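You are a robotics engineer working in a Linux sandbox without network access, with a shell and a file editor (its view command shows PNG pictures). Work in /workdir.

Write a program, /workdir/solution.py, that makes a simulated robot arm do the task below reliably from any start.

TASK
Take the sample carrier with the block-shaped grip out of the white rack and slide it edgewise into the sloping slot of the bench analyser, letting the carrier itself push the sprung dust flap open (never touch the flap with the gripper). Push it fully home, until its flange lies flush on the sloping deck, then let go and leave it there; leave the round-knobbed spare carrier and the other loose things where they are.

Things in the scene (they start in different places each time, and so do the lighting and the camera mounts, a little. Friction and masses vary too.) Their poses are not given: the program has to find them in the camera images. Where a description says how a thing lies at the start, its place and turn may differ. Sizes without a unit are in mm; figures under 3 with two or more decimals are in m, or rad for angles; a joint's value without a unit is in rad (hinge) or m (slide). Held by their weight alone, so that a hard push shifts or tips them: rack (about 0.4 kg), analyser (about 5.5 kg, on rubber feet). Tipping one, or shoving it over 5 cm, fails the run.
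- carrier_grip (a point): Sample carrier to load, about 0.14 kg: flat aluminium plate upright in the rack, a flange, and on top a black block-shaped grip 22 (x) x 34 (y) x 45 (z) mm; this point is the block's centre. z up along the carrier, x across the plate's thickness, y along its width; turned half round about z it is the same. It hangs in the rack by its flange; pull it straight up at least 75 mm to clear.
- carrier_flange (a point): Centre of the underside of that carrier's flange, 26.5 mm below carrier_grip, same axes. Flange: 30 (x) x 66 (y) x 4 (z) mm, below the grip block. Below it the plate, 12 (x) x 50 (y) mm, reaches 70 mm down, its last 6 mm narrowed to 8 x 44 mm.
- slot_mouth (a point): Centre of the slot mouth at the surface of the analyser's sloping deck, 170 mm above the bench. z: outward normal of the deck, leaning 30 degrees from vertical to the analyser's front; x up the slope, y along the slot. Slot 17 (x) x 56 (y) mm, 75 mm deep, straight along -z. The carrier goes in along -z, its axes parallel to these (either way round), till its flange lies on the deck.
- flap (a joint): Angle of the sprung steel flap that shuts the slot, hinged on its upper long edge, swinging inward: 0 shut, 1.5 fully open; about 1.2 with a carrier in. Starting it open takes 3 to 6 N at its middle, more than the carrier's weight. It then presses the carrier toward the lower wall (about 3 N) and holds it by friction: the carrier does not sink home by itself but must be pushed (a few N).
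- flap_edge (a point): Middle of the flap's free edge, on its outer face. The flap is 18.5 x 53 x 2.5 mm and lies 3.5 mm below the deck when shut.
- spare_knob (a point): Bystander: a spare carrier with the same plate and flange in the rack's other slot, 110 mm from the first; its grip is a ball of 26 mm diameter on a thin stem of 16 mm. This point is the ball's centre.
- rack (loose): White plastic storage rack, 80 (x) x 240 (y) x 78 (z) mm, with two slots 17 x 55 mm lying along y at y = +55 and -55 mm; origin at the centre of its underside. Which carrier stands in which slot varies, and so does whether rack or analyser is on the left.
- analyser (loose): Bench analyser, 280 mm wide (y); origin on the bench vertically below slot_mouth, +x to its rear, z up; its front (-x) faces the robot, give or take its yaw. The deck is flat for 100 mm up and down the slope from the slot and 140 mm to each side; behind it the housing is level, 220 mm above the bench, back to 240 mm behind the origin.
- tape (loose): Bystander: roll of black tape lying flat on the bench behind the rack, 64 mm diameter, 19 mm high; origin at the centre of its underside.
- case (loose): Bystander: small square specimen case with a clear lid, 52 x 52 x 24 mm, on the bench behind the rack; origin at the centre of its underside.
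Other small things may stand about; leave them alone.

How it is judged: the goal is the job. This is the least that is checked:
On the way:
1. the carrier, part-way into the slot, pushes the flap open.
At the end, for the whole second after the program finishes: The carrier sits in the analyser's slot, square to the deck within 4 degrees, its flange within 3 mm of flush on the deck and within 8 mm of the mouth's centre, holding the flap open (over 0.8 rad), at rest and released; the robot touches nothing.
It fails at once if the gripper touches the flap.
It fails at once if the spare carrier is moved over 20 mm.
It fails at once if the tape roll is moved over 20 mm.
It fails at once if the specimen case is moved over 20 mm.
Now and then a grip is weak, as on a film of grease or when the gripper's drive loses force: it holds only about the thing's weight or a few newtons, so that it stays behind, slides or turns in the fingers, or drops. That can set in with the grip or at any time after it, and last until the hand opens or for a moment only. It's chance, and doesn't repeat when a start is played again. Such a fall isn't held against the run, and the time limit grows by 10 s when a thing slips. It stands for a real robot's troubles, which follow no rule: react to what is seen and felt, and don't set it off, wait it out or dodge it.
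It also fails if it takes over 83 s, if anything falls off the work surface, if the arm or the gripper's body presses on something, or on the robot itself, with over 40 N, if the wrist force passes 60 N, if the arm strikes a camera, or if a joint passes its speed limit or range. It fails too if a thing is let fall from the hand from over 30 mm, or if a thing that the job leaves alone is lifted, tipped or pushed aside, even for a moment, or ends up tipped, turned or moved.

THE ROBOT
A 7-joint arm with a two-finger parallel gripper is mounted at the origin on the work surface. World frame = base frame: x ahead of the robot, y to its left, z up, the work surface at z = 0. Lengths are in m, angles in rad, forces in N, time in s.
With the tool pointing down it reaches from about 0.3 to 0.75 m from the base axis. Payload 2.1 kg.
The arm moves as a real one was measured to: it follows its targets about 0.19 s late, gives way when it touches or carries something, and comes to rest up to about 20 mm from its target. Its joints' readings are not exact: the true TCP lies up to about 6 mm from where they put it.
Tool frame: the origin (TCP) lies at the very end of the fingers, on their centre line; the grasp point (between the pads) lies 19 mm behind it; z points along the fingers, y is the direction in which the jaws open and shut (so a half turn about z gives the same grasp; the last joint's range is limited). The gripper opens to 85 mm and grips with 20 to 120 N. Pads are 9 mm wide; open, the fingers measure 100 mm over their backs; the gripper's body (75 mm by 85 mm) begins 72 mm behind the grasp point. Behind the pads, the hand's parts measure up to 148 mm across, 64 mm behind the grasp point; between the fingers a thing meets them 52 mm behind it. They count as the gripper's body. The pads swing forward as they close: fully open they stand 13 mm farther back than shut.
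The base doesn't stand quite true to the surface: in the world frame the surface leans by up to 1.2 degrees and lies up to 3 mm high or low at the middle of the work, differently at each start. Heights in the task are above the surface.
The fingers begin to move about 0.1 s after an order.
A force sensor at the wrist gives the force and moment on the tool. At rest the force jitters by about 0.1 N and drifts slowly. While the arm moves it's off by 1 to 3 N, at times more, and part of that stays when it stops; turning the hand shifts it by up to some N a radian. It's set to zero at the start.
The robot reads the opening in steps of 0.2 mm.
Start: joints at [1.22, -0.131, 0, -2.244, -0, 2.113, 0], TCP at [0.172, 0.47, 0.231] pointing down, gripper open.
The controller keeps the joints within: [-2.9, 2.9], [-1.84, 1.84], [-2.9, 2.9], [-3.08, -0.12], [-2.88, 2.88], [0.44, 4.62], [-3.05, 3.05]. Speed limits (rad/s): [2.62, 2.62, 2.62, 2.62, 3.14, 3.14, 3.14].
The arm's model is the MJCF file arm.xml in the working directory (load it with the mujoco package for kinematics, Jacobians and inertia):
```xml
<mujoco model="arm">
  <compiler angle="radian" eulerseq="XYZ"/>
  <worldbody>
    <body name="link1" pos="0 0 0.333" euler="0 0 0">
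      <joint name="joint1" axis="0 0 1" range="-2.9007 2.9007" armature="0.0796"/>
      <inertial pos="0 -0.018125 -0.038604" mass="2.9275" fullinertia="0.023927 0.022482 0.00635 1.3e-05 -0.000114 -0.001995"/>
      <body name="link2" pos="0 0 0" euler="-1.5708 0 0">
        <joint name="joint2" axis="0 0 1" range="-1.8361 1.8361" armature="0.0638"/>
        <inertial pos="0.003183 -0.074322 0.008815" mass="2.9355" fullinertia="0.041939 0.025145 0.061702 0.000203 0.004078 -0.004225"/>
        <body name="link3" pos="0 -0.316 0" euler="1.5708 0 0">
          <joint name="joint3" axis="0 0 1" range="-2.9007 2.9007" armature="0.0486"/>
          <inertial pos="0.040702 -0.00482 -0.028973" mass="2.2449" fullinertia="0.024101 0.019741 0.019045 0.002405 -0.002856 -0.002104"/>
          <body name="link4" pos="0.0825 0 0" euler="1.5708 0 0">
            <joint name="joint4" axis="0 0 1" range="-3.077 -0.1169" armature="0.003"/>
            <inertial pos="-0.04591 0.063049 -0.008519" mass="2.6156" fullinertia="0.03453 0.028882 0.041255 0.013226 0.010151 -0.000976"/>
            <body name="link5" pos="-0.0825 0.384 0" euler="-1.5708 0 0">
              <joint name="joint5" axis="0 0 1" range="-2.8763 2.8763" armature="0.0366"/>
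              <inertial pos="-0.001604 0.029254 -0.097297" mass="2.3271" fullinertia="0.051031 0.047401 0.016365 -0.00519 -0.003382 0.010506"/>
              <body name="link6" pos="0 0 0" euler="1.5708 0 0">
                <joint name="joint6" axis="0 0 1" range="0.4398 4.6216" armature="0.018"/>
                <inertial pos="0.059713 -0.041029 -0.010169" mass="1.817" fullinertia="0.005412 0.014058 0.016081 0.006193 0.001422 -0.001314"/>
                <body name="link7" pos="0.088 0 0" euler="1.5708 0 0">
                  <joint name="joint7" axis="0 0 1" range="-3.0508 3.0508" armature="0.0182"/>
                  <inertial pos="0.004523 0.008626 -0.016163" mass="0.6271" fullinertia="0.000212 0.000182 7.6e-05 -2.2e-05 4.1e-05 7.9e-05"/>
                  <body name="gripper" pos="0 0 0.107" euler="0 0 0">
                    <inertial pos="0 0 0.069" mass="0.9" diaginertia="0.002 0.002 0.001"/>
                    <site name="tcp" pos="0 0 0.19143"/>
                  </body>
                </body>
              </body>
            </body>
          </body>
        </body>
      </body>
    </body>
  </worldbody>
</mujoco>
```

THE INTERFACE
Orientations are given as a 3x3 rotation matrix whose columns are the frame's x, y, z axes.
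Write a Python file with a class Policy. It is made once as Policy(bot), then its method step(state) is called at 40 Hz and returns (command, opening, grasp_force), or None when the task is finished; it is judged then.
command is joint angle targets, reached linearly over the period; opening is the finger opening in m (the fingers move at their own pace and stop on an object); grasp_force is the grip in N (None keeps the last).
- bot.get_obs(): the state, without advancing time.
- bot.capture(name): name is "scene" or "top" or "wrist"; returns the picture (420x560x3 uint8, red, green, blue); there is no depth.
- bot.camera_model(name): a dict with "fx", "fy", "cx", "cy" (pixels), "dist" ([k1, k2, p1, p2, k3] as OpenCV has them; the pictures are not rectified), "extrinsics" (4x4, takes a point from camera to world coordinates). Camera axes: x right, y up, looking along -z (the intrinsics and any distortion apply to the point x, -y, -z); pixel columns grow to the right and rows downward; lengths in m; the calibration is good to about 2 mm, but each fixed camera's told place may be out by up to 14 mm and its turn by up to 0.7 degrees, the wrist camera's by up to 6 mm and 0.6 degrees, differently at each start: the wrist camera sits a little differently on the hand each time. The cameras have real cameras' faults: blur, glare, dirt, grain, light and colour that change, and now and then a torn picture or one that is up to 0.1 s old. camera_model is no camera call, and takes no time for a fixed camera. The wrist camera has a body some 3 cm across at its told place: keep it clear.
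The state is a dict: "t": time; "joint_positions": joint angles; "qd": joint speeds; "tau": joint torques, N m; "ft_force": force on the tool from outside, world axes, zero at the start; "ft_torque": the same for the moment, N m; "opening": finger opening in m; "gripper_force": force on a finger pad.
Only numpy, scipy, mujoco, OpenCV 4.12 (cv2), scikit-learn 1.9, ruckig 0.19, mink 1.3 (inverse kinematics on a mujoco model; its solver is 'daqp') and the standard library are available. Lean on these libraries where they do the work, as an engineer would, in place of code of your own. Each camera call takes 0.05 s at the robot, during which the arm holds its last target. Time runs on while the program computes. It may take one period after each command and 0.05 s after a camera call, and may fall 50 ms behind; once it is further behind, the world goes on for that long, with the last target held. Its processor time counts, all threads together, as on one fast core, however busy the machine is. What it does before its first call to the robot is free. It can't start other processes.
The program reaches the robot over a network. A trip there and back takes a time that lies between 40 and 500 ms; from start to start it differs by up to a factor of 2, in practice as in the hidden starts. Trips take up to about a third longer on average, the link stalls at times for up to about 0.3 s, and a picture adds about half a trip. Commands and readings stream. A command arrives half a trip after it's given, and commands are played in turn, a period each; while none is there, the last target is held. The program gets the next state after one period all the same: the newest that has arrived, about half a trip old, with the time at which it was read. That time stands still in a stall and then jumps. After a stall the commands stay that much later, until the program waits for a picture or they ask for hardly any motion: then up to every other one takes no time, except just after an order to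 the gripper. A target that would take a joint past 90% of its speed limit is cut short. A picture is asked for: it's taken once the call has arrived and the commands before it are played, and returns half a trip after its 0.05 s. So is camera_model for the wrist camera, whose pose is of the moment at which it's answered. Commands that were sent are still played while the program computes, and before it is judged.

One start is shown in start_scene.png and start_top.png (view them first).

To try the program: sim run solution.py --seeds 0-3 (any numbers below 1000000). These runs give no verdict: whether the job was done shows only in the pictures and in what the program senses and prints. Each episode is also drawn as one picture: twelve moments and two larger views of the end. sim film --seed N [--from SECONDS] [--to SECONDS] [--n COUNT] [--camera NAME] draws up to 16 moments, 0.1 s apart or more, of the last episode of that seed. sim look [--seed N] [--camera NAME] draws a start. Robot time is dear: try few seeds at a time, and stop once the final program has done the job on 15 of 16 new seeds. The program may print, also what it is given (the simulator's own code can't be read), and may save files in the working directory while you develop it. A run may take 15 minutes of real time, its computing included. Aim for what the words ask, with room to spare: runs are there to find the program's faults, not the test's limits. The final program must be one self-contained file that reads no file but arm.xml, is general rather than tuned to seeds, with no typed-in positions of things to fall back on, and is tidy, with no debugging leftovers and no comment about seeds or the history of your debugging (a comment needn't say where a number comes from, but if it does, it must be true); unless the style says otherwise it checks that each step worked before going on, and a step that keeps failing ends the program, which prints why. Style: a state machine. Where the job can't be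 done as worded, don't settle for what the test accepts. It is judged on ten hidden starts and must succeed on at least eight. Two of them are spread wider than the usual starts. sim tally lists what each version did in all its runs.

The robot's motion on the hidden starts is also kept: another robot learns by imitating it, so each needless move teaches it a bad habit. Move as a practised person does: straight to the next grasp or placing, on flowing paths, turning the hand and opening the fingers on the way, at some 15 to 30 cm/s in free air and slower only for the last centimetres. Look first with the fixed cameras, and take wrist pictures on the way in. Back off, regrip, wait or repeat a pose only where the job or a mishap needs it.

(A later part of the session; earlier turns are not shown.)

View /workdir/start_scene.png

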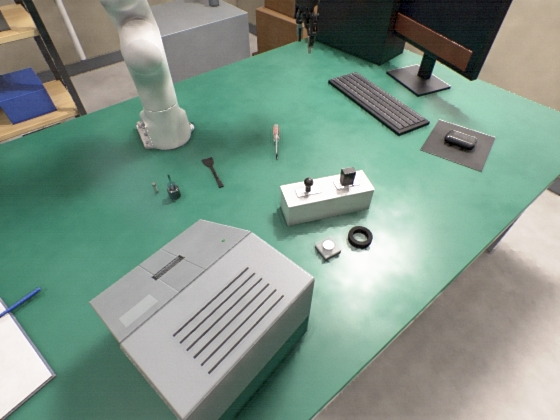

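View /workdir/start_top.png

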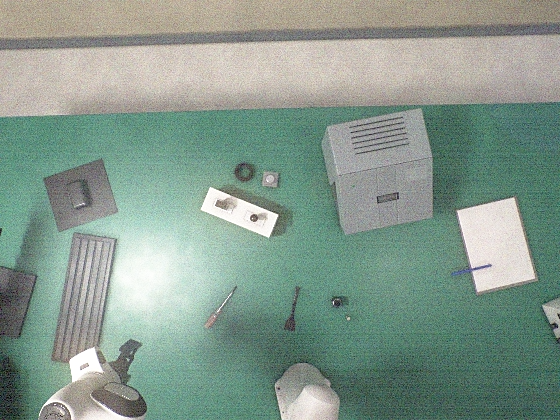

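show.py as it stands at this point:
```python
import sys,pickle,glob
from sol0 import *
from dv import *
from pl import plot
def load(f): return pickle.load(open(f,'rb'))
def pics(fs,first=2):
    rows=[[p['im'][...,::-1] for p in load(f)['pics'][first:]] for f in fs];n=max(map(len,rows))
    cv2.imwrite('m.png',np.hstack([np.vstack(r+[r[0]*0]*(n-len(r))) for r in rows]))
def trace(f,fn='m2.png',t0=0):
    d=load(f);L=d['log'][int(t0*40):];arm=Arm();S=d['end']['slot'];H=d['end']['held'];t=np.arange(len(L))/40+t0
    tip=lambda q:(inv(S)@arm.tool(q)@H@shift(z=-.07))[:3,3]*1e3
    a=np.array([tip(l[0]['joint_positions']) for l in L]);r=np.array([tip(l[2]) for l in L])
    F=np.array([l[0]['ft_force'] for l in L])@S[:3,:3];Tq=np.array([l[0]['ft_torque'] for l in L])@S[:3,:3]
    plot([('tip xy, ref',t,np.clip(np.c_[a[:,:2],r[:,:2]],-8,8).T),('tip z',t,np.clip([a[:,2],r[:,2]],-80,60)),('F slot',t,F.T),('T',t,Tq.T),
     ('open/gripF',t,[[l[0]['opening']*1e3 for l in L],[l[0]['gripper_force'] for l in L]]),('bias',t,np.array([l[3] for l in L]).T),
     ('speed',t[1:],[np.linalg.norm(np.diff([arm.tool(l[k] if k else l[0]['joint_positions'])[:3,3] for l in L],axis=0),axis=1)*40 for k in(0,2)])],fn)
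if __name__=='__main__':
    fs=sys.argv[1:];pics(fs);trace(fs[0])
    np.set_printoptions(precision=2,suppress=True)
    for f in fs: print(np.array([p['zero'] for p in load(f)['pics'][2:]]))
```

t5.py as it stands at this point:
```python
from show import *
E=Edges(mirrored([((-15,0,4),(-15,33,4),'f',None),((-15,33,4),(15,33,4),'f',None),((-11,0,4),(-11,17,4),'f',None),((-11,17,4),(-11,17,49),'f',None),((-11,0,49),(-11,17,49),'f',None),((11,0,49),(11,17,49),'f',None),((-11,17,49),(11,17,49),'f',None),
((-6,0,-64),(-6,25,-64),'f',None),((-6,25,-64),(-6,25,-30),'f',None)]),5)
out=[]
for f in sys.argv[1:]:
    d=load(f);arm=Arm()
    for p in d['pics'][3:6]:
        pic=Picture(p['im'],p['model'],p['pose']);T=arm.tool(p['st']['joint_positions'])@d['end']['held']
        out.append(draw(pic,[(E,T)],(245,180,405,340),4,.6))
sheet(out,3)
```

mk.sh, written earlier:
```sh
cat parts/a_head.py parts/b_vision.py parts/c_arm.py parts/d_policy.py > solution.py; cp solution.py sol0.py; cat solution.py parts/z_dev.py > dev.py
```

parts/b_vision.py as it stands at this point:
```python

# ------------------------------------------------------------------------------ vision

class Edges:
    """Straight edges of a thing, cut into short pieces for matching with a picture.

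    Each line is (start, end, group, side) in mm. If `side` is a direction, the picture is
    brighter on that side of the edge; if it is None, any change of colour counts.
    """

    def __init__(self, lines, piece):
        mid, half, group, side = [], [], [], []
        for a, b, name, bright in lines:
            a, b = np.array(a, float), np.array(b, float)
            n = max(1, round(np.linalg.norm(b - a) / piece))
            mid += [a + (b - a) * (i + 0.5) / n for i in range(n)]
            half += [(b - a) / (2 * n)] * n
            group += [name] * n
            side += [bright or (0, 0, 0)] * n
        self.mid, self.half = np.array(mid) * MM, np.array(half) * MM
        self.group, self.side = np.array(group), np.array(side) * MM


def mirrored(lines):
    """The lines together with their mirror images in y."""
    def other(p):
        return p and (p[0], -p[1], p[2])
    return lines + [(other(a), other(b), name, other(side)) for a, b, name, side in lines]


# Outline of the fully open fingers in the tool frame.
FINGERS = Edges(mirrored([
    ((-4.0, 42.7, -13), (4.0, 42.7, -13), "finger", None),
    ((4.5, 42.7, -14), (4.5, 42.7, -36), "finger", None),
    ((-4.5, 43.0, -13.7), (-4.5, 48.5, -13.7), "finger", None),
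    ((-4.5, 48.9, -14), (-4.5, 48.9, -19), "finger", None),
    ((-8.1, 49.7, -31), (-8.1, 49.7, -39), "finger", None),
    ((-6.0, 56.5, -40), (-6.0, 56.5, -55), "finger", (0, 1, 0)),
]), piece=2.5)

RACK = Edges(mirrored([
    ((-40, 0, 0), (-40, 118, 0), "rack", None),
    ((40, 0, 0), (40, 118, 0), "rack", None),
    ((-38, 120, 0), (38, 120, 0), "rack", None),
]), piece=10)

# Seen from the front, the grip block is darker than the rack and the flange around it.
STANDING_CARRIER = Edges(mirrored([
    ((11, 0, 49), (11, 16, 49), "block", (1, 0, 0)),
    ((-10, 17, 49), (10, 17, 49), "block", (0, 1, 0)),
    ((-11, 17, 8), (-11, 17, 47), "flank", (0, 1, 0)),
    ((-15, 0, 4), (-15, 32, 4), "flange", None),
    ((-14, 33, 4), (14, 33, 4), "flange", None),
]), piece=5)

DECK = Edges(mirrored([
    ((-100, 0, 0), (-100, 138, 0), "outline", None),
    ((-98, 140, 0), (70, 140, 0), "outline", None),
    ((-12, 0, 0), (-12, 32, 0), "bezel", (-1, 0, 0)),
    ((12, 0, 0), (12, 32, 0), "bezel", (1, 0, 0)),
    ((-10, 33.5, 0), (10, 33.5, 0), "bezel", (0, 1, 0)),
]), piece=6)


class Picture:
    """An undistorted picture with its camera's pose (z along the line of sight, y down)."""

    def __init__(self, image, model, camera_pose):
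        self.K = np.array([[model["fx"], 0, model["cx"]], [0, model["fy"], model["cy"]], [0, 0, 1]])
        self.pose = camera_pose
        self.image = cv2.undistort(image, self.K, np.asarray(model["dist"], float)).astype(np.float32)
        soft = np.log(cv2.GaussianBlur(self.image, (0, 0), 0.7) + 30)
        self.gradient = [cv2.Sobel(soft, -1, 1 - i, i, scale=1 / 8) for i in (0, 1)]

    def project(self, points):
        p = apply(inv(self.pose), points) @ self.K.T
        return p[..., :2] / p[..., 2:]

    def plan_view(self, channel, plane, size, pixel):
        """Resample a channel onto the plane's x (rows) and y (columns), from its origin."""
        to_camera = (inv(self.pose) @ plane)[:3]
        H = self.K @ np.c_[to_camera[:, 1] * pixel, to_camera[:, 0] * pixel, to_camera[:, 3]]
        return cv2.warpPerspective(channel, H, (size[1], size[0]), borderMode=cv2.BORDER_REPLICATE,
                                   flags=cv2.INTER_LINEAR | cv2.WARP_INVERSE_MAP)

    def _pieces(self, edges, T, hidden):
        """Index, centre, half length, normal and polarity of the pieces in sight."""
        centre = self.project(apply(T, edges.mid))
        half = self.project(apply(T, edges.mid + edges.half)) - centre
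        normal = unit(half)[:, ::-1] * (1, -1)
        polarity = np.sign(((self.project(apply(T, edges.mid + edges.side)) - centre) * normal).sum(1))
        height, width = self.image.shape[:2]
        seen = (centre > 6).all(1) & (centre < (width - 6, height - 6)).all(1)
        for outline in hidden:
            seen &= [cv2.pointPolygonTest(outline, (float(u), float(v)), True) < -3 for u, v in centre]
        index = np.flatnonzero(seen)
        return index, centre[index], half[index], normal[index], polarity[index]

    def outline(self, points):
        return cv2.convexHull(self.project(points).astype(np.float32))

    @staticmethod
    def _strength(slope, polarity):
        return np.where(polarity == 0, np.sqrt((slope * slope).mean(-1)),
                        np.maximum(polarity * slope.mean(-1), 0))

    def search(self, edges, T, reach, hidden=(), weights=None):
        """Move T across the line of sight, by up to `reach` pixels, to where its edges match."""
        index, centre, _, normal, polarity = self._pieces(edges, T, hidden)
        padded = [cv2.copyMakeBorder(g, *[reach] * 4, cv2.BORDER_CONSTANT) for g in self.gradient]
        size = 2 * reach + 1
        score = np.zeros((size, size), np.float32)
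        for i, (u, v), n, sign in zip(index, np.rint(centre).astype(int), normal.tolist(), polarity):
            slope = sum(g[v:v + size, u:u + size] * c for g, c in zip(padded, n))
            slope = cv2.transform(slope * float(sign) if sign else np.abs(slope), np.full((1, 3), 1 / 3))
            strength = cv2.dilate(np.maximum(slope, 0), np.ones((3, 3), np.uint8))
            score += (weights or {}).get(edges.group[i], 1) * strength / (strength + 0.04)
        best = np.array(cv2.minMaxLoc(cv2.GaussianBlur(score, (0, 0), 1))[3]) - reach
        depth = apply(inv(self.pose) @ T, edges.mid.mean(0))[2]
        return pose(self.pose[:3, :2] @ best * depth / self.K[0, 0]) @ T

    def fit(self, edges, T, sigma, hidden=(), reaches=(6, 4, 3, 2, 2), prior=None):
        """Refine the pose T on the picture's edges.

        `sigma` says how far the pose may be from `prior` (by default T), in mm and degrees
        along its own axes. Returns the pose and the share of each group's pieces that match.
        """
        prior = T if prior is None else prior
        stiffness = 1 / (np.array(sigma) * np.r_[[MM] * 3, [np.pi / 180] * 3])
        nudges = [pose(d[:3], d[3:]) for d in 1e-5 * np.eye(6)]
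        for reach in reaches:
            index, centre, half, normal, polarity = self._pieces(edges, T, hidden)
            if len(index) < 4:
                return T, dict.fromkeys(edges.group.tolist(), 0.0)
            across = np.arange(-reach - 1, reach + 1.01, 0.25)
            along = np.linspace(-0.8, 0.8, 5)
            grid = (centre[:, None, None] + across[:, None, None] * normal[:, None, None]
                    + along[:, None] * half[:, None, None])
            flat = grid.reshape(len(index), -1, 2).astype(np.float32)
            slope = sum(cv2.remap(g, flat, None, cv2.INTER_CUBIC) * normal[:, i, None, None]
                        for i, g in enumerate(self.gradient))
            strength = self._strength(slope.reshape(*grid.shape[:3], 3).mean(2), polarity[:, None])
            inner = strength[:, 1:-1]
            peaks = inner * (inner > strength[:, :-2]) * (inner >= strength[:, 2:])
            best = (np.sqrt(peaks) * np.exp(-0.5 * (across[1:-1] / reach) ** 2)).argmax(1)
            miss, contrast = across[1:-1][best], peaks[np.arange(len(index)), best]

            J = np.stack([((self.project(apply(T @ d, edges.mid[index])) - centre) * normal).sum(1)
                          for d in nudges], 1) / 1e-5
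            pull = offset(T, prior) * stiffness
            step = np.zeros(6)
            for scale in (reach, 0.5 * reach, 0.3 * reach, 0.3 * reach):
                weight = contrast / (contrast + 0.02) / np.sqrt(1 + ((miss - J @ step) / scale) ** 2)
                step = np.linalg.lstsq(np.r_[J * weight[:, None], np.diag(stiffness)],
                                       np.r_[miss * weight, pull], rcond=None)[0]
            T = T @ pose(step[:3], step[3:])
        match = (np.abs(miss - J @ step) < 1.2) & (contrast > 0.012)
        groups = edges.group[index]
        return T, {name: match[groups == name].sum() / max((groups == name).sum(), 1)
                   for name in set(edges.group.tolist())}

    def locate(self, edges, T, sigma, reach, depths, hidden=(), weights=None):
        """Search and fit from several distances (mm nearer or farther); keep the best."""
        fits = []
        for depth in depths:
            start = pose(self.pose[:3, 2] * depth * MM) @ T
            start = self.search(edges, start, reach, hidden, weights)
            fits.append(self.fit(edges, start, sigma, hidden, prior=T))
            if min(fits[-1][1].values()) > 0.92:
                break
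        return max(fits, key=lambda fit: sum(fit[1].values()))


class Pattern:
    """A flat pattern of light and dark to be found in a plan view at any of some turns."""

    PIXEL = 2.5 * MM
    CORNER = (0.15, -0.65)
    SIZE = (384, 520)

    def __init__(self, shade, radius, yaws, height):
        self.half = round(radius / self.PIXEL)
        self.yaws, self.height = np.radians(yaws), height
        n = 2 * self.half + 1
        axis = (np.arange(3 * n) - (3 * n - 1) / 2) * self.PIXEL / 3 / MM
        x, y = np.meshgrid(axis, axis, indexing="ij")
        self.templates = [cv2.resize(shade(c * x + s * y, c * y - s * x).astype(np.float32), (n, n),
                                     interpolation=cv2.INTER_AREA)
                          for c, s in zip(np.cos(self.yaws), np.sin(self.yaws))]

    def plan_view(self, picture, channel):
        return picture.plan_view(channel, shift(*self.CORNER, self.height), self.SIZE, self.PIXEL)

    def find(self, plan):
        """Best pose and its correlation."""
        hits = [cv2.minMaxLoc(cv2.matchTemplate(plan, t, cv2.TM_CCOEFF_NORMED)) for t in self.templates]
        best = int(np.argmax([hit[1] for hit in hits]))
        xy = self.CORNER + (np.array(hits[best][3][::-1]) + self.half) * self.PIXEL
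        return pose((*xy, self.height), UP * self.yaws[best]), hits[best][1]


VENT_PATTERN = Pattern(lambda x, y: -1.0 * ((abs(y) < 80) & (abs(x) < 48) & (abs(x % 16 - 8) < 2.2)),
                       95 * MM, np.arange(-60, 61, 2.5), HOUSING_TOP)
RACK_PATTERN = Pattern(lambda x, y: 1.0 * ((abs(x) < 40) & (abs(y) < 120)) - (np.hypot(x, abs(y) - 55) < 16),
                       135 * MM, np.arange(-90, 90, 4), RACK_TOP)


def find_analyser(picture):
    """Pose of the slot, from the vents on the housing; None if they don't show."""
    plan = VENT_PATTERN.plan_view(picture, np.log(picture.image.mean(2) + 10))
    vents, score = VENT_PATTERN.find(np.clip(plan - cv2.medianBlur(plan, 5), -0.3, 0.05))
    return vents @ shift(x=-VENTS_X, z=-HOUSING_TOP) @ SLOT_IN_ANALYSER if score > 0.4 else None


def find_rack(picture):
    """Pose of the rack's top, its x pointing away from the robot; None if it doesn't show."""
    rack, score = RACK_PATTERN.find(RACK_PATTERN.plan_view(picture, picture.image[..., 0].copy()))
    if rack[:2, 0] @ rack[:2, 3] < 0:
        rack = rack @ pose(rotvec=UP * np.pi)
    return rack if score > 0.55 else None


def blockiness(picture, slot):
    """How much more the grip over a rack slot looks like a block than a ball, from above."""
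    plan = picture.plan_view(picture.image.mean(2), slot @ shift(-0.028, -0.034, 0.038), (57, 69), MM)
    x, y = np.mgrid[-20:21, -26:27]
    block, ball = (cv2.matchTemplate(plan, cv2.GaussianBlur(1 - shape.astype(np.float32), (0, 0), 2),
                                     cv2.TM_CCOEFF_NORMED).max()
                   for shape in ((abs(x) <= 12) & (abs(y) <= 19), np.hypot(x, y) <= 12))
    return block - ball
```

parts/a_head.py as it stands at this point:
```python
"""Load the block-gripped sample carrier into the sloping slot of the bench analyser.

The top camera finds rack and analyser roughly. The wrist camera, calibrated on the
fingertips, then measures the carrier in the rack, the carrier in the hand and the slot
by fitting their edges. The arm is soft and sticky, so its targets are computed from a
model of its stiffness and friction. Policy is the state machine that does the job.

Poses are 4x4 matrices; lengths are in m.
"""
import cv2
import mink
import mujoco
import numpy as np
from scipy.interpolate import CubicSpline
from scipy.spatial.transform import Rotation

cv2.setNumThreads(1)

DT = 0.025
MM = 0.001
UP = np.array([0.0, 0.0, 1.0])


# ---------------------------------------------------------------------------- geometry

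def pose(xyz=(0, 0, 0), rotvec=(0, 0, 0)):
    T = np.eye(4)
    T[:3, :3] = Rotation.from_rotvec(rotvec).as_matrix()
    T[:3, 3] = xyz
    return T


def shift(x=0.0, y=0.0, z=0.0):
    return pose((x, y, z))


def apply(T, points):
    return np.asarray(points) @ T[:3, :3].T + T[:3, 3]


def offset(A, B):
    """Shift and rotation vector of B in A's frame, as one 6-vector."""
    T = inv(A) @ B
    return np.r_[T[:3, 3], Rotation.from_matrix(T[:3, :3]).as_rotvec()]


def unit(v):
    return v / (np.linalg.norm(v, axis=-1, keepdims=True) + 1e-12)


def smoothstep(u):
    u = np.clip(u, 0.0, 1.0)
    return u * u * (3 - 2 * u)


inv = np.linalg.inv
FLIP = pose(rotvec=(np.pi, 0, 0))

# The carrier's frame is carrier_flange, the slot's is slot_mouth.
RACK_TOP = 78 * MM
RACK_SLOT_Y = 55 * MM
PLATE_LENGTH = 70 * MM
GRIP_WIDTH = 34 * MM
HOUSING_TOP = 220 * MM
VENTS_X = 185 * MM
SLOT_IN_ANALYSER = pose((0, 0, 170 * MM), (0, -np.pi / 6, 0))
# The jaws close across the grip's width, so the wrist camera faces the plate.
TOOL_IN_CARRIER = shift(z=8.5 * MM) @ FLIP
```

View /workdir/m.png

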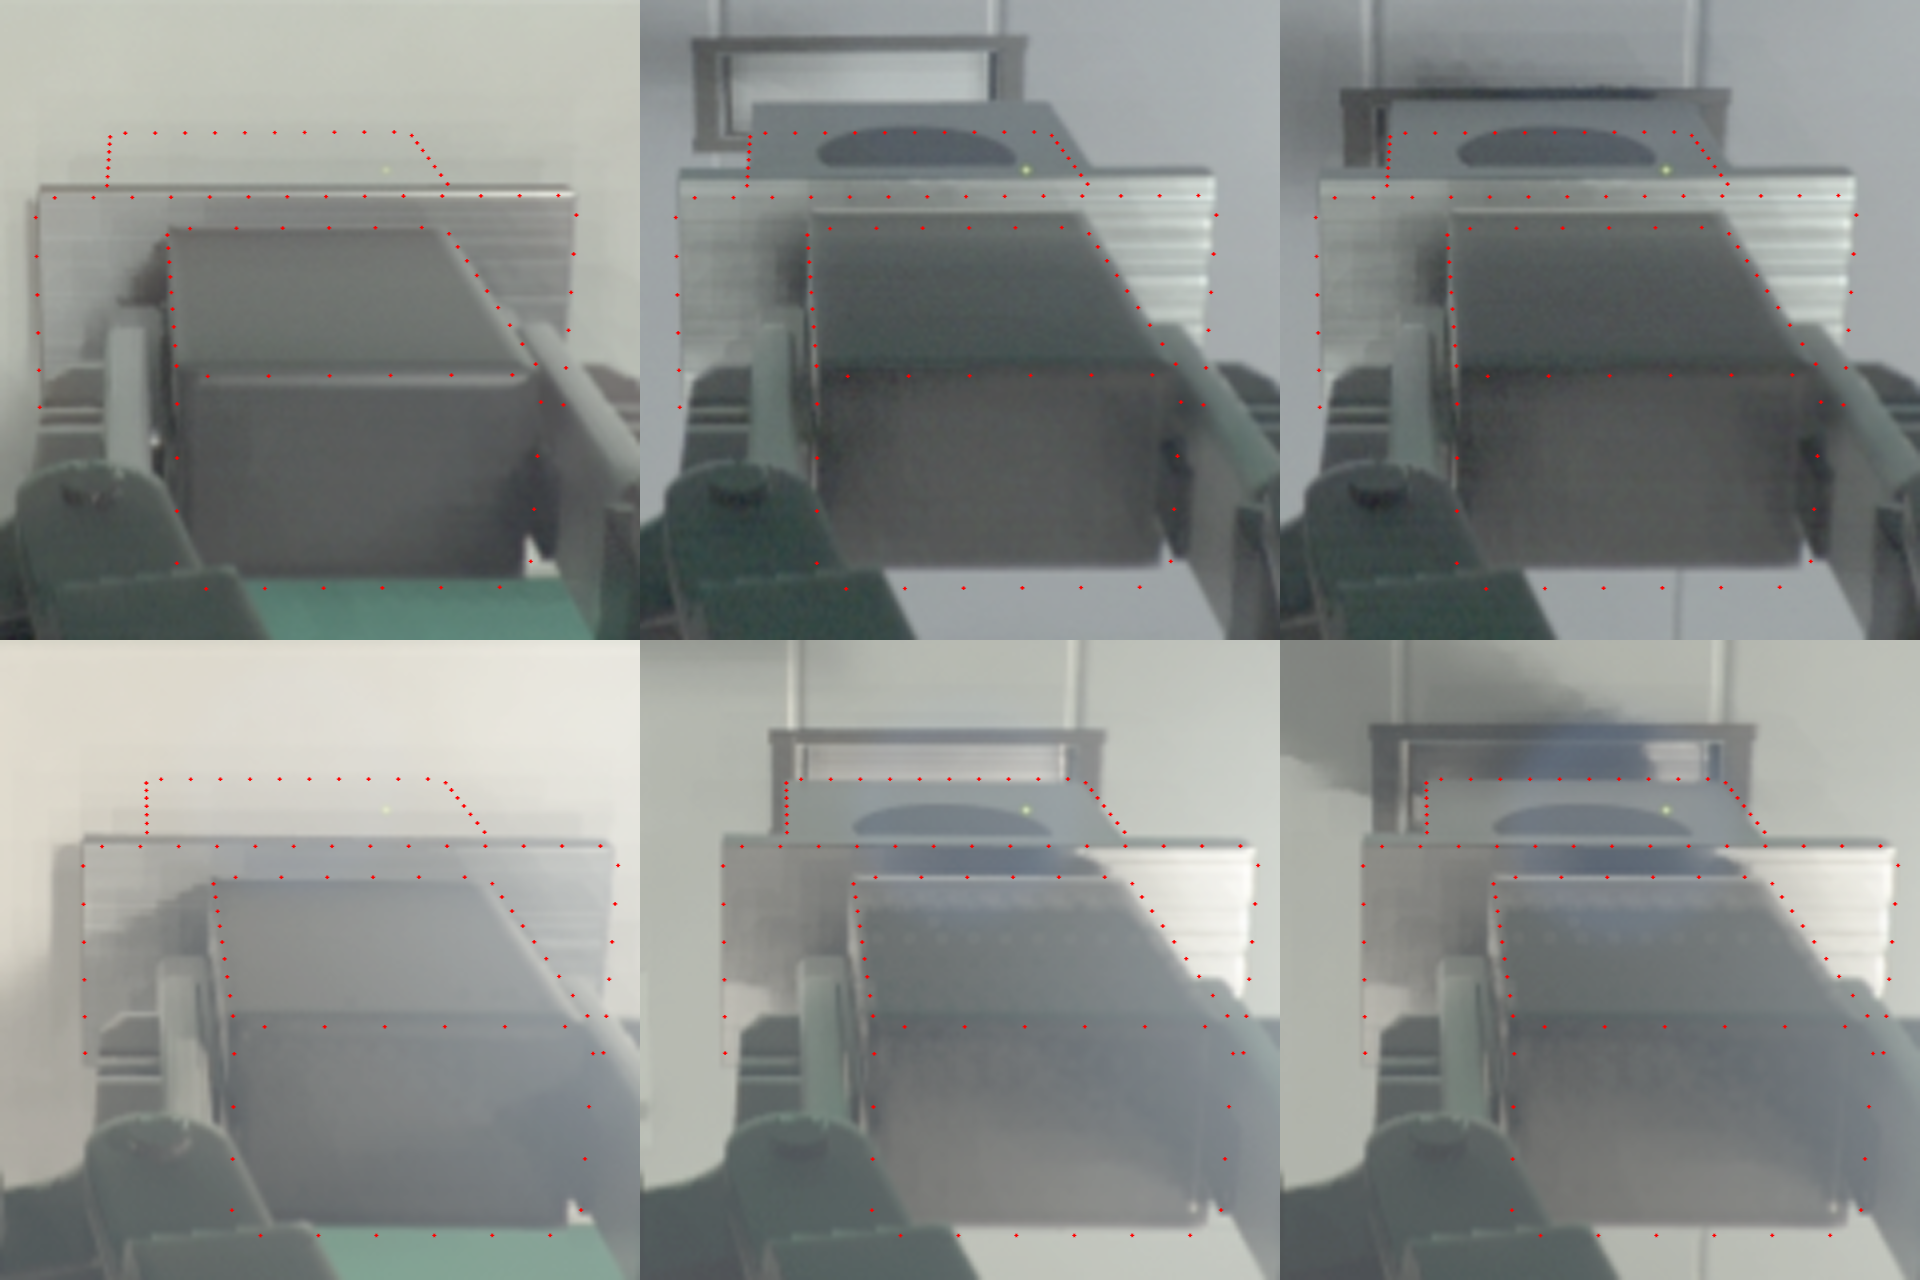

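```bash
cd /workdir; python -c "
from show import *
trace('data/r_1799219899550675822.pkl',t0=9)"
```

View /workdir/m2.png

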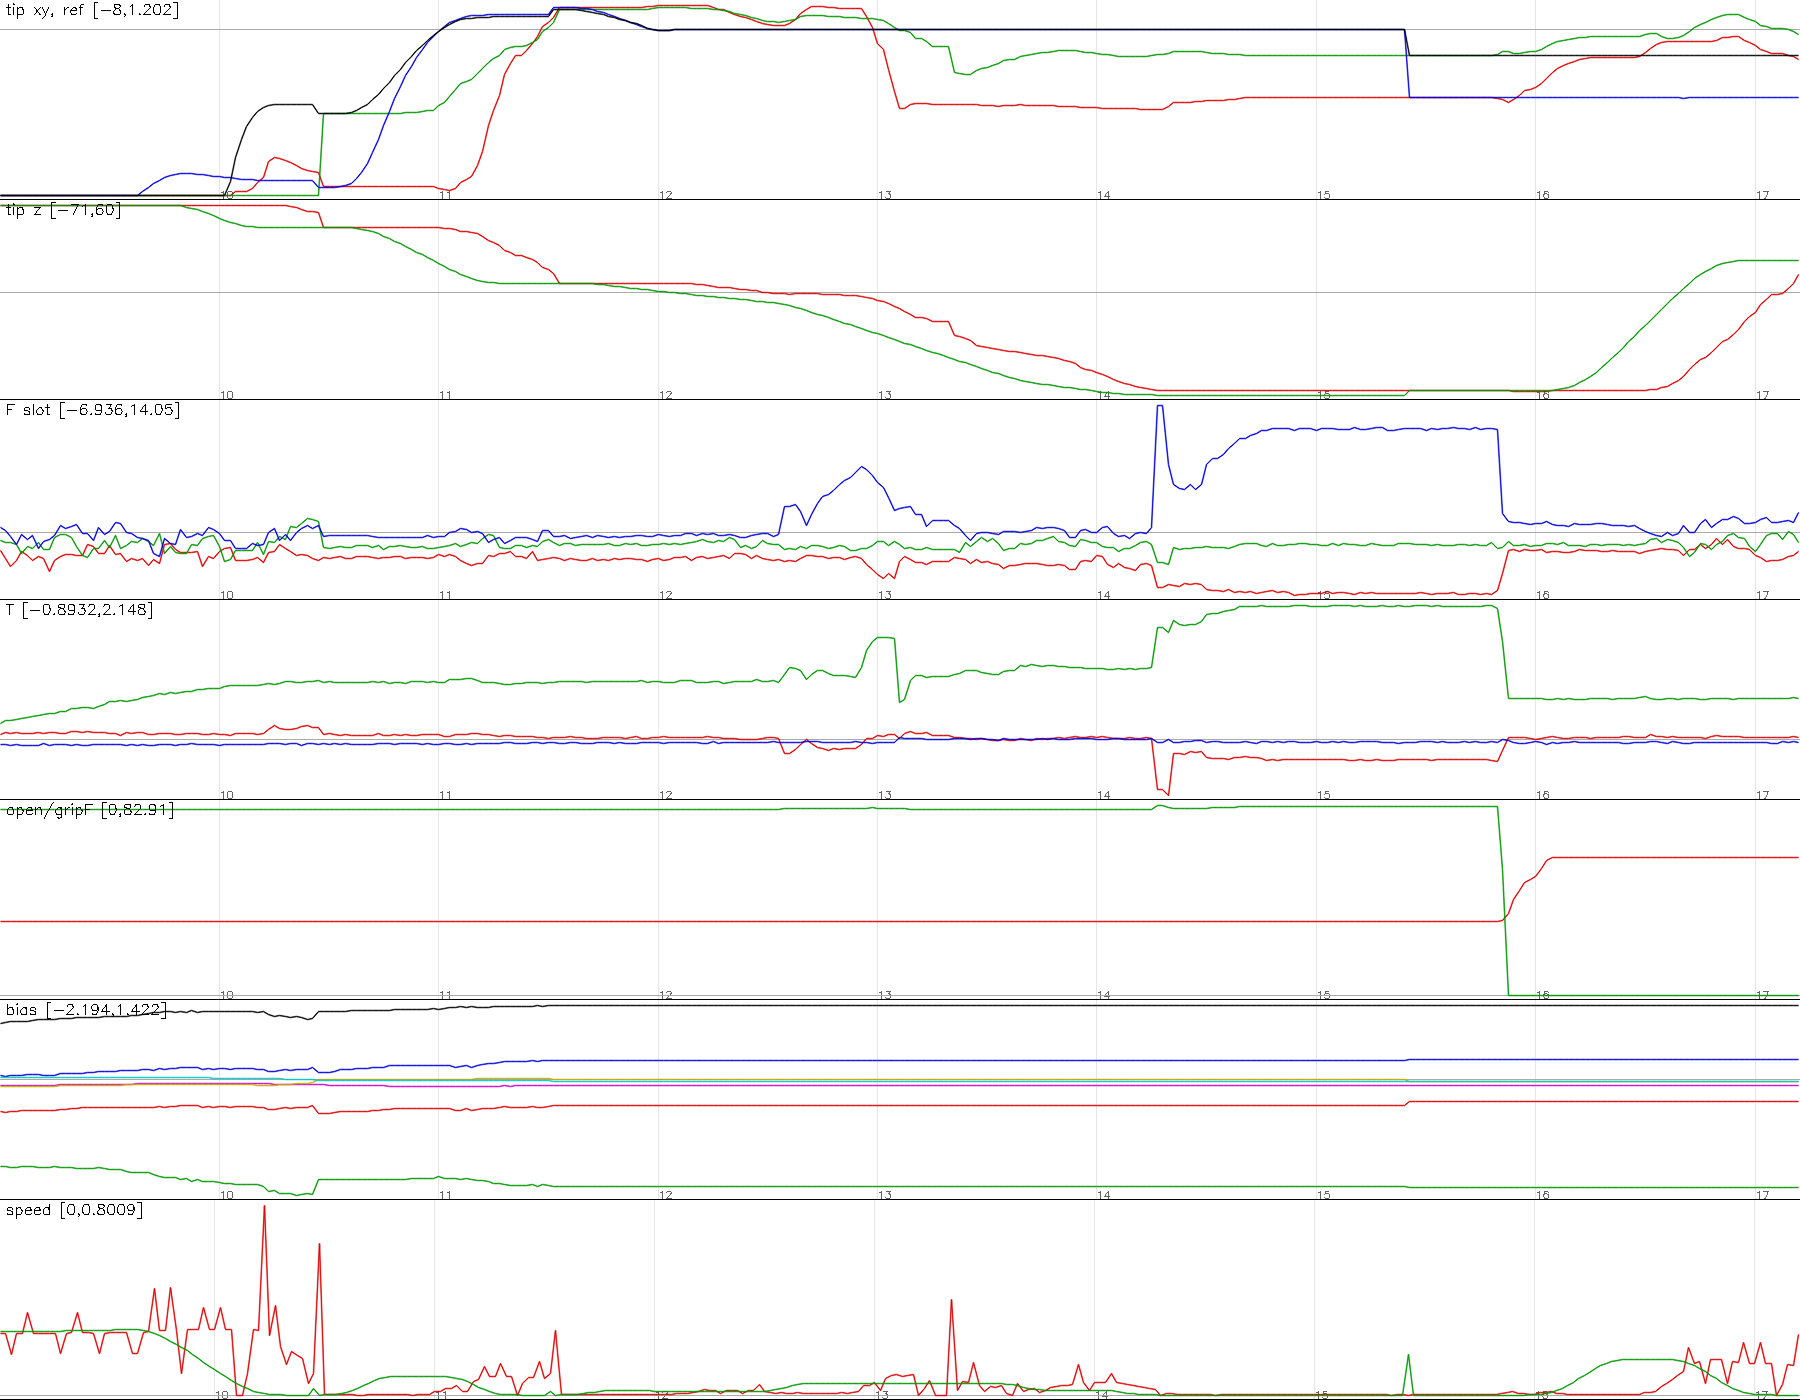

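```bash
cd /workdir; python - <<'E'
s=open('parts/b_vision.py').read()
a=s.index('    def search(');b=s.index('    def fit(')
s=s[:a]+'''    def search(self, edges, guesses, reach, hidden=(), keep=1):
        """The best guesses, each moved up to `reach` pixels (columns, rows) to match its edges."""
        index, _, _, normal, polarity = self._pieces(edges, guesses[0], hidden)
        guesses, reach = np.array(guesses), np.array(reach)
        points = np.einsum("gij,nj->ngi", guesses[:, :3, :3], edges.mid[index]) + guesses[:, :3, 3]
        centres = np.rint(self.project(points)).astype(int).clip(0, np.array(self.image.shape[1::-1]) - 1)
        padded = [cv2.copyMakeBorder(g, *reach[[1, 1, 0, 0]].tolist(), cv2.BORDER_CONSTANT) for g in self.gradient]
        size = (2 * reach + 1)[::-1]
        score = np.zeros((len(guesses), *size), np.float32)
        for i, centre, n, sign in zip(index, centres, normal.tolist(), polarity.tolist()):
            (u0, v0), (u1, v1) = centre.min(0), centre.max(0) + 2 * reach + 1
            slope = sum(g[v0:v1, u0:u1] * c for g, c in zip(padded, n))
            slope = cv2.transform(slope * sign if sign else np.abs(slope), np.full((1, 3), 1 / 3))
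            strength = np.maximum(slope, 0)
            strength = cv2.dilate(strength / (strength + 0.04), np.ones((3, 3), np.uint8)) * edges.weight[i]
            score += sliding_window_view(strength, size)[centre[:, 1] - v0, centre[:, 0] - u0]
        peaks = [cv2.minMaxLoc(cv2.GaussianBlur(s, (0, 0), 0.8)) for s in score]
        found = []
        for g in np.argsort([-peak[1] for peak in peaks])[:keep]:
            depth = apply(inv(self.pose) @ guesses[g], edges.mid.mean(0))[2]
            found.append(pose(self.pose[:3, :2] @ (peaks[g][3] - reach) * depth / self.K[0, 0]) @ guesses[g])
        return found

'''+s[b:]
a=s.index('    def locate(');b=s.index('class Pattern:')
s=s[:a]+'''    def locate(self, edges, guesses, reach, sigma, hidden=(), keep=2, prior=None):
        """Search, then fit: the best pose and its matches."""
        fits = [self.fit(edges, T, sigma, hidden, prior) for T in self.search(edges, guesses, reach, hidden, keep)]
        return max(fits, key=lambda fit: sum(fit[1].values()))

    def nearer_and_farther(self, T, distances):
        return [pose(self.pose[:3, 2] * distance * MM) @ T for distance in distances]


'''+s[b:]
s=s.replace("def fit(self, edges, T, sigma, hidden=(), reaches=(6, 4, 3, 2, 2), prior=None):","def fit(self, edges, T, sigma, hidden=(), prior=None):").replace("for reach in reaches:","for reach in edges.reaches:")
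s=s.replace('''    def __init__(self, lines, piece):
''','''    def __init__(self, lines, piece, reaches=(3, 2, 2), weights=None):
''').replace('''np.array(side) * MM
''','''np.array(side) * MM
        self.reaches = reaches
        self.weight = [(weights or {}).get(name, 1.0) for name in group]
''').replace('''any change of colour counts.
''','''any change of colour counts.
    A fit looks `reaches` pixels to each side, round by round; `weights` favour groups in a search.
''')
s=s.replace("]), piece=10)","]), piece=10, reaches=(6, 4, 3, 2))").replace("]), piece=6)",']), piece=8, reaches=(6, 4, 3, 2), weights={"bezel": 3.0})')
a=s.index('# Seen from the front');b=s.index('DECK = ')
s=s[:a]+'''# The carrier from its -x side. The grip block has rounded edges and is darker than its surroundings.
STANDING_CARRIER = Edges(mirrored([
    ((10.7, 0, 48.7), (10.7, 15, 48.7), "block", (1, 0, 0)),
    ((-9, 16.8, 48.7), (9, 16.8, 48.7), "block", (0, 1, 0)),
    ((-15, 0, 3), (-15, 32, 3), "flange", None),
    ((-14, 33, 3), (14, 33, 3), "flange", None),
]), piece=4, reaches=(4, 3, 2, 2))

HELD_CARRIER = Edges(mirrored([
    ((-6, 0, -64), (-6, 24, -64), "plate", None),
    ((-6, 25, -62), (-6, 25, -38), "plate", None),
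    ((-15, 0, 4), (-15, 32, 4), "flange", None),
    ((-14, 33, 3.5), (-2, 33, 3.5), "flange", None),
    ((-11, 0, 4), (-11, 16, 4), "block", (-1, 0, 0)),
    ((-10.7, 16.7, 6), (-10.7, 16.7, 30), "block", (0, 1, 0)),
]) + [((10.5, -14, 48.5), (10.5, 6, 48.5), "top", (1, 0, 0))], piece=4, weights={"top": 2.0})

'''+s[b:]
s+='''
def find_in_hand(picture, expected):
    """Pose of the gripped carrier, which may have slid or turned between the pads."""
    pivot = shift(z=26.5 * MM)
    guesses = [expected @ pivot @ pose(rotvec=(0, np.radians(turn), 0)) @ shift(z=-slide * MM) @ inv(pivot)
               for turn in sorted(range(-14, 37, 2), key=abs) for slide in (0, -3, *range(3, 31, 3))]
    return picture.locate(HELD_CARRIER, guesses, (2, 12), (5, 0.7, 5, 0.3, 5, 0.3), keep=4)

'''
open('parts/b_vision.py','w').write(s)
s=open('parts/a_head.py').read()
s=s.replace("from scipy.interpolate","from numpy.lib.stride_tricks import sliding_window_view\nfrom scipy.interpolate")
open('parts/a_head.py','w').write(s)
E
sh mk.sh; cat > t5.py <<'E'
from show import *
import time
U=np.r_[[1e3]*3,[57.3]*3];np.set_printoptions(precision=2,suppress=True,linewidth=160,legacy='1.25')
out=[]
for f in sys.argv[1:]:
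    d=load(f);arm=Arm()
    for p in d['pics'][4:6]:
        pic=Picture(p['im'],p['model'],p['pose']);T0=arm.tool(p['st']['joint_positions'])@d['end']['held']
        t=time.time();T,m=find_in_hand(pic,T0);print(offset(T0,T)*U,offset(T0@shift(z=-.07),T@shift(z=-.07))[:3]*1e3,m,time.time()-t)
        out.append(draw(pic,[(HELD_CARRIER,T)],(245,180,405,340),4,.6))
sheet(out,2)
E
python t5.py data/r_1799219899630487267.pkl data/r_1799219899550675822.pkl
```

View /workdir/m.png

```text
[-1.71  0.38 -2.68 -0.07  2.59  0.01] [-4.87  0.29 -2.61] {'top': 0.8, 'block': 1.0, 'flange': 0.9545454545454546, 'plate': 1.0} 0.0538485050201416
[-1.98  0.23 -2.31 -0.17  2.87  0.02] [-5.48  0.02 -2.22] {'top': 0.8, 'block': 0.95, 'flange': 1.0, 'plate': 0.9583333333333334} 0.05207014083862305
[ 0.42 -0.25 -0.67  0.03 -0.15 -0.09] [ 0.61 -0.21 -0.67] {'top': 0.8, 'block': 0.8, 'flange': 0.8636363636363636, 'plate': 0.9583333333333334} 0.05204010009765625
[ 0.62 -0.12 -1.41  0.01  0.03 -0.09] [ 0.59 -0.11 -1.41] {'top': 0.8, 'block': 0.65, 'flange': 0.9090909090909091, 'plate': 0.875} 0.06160092353820801
```

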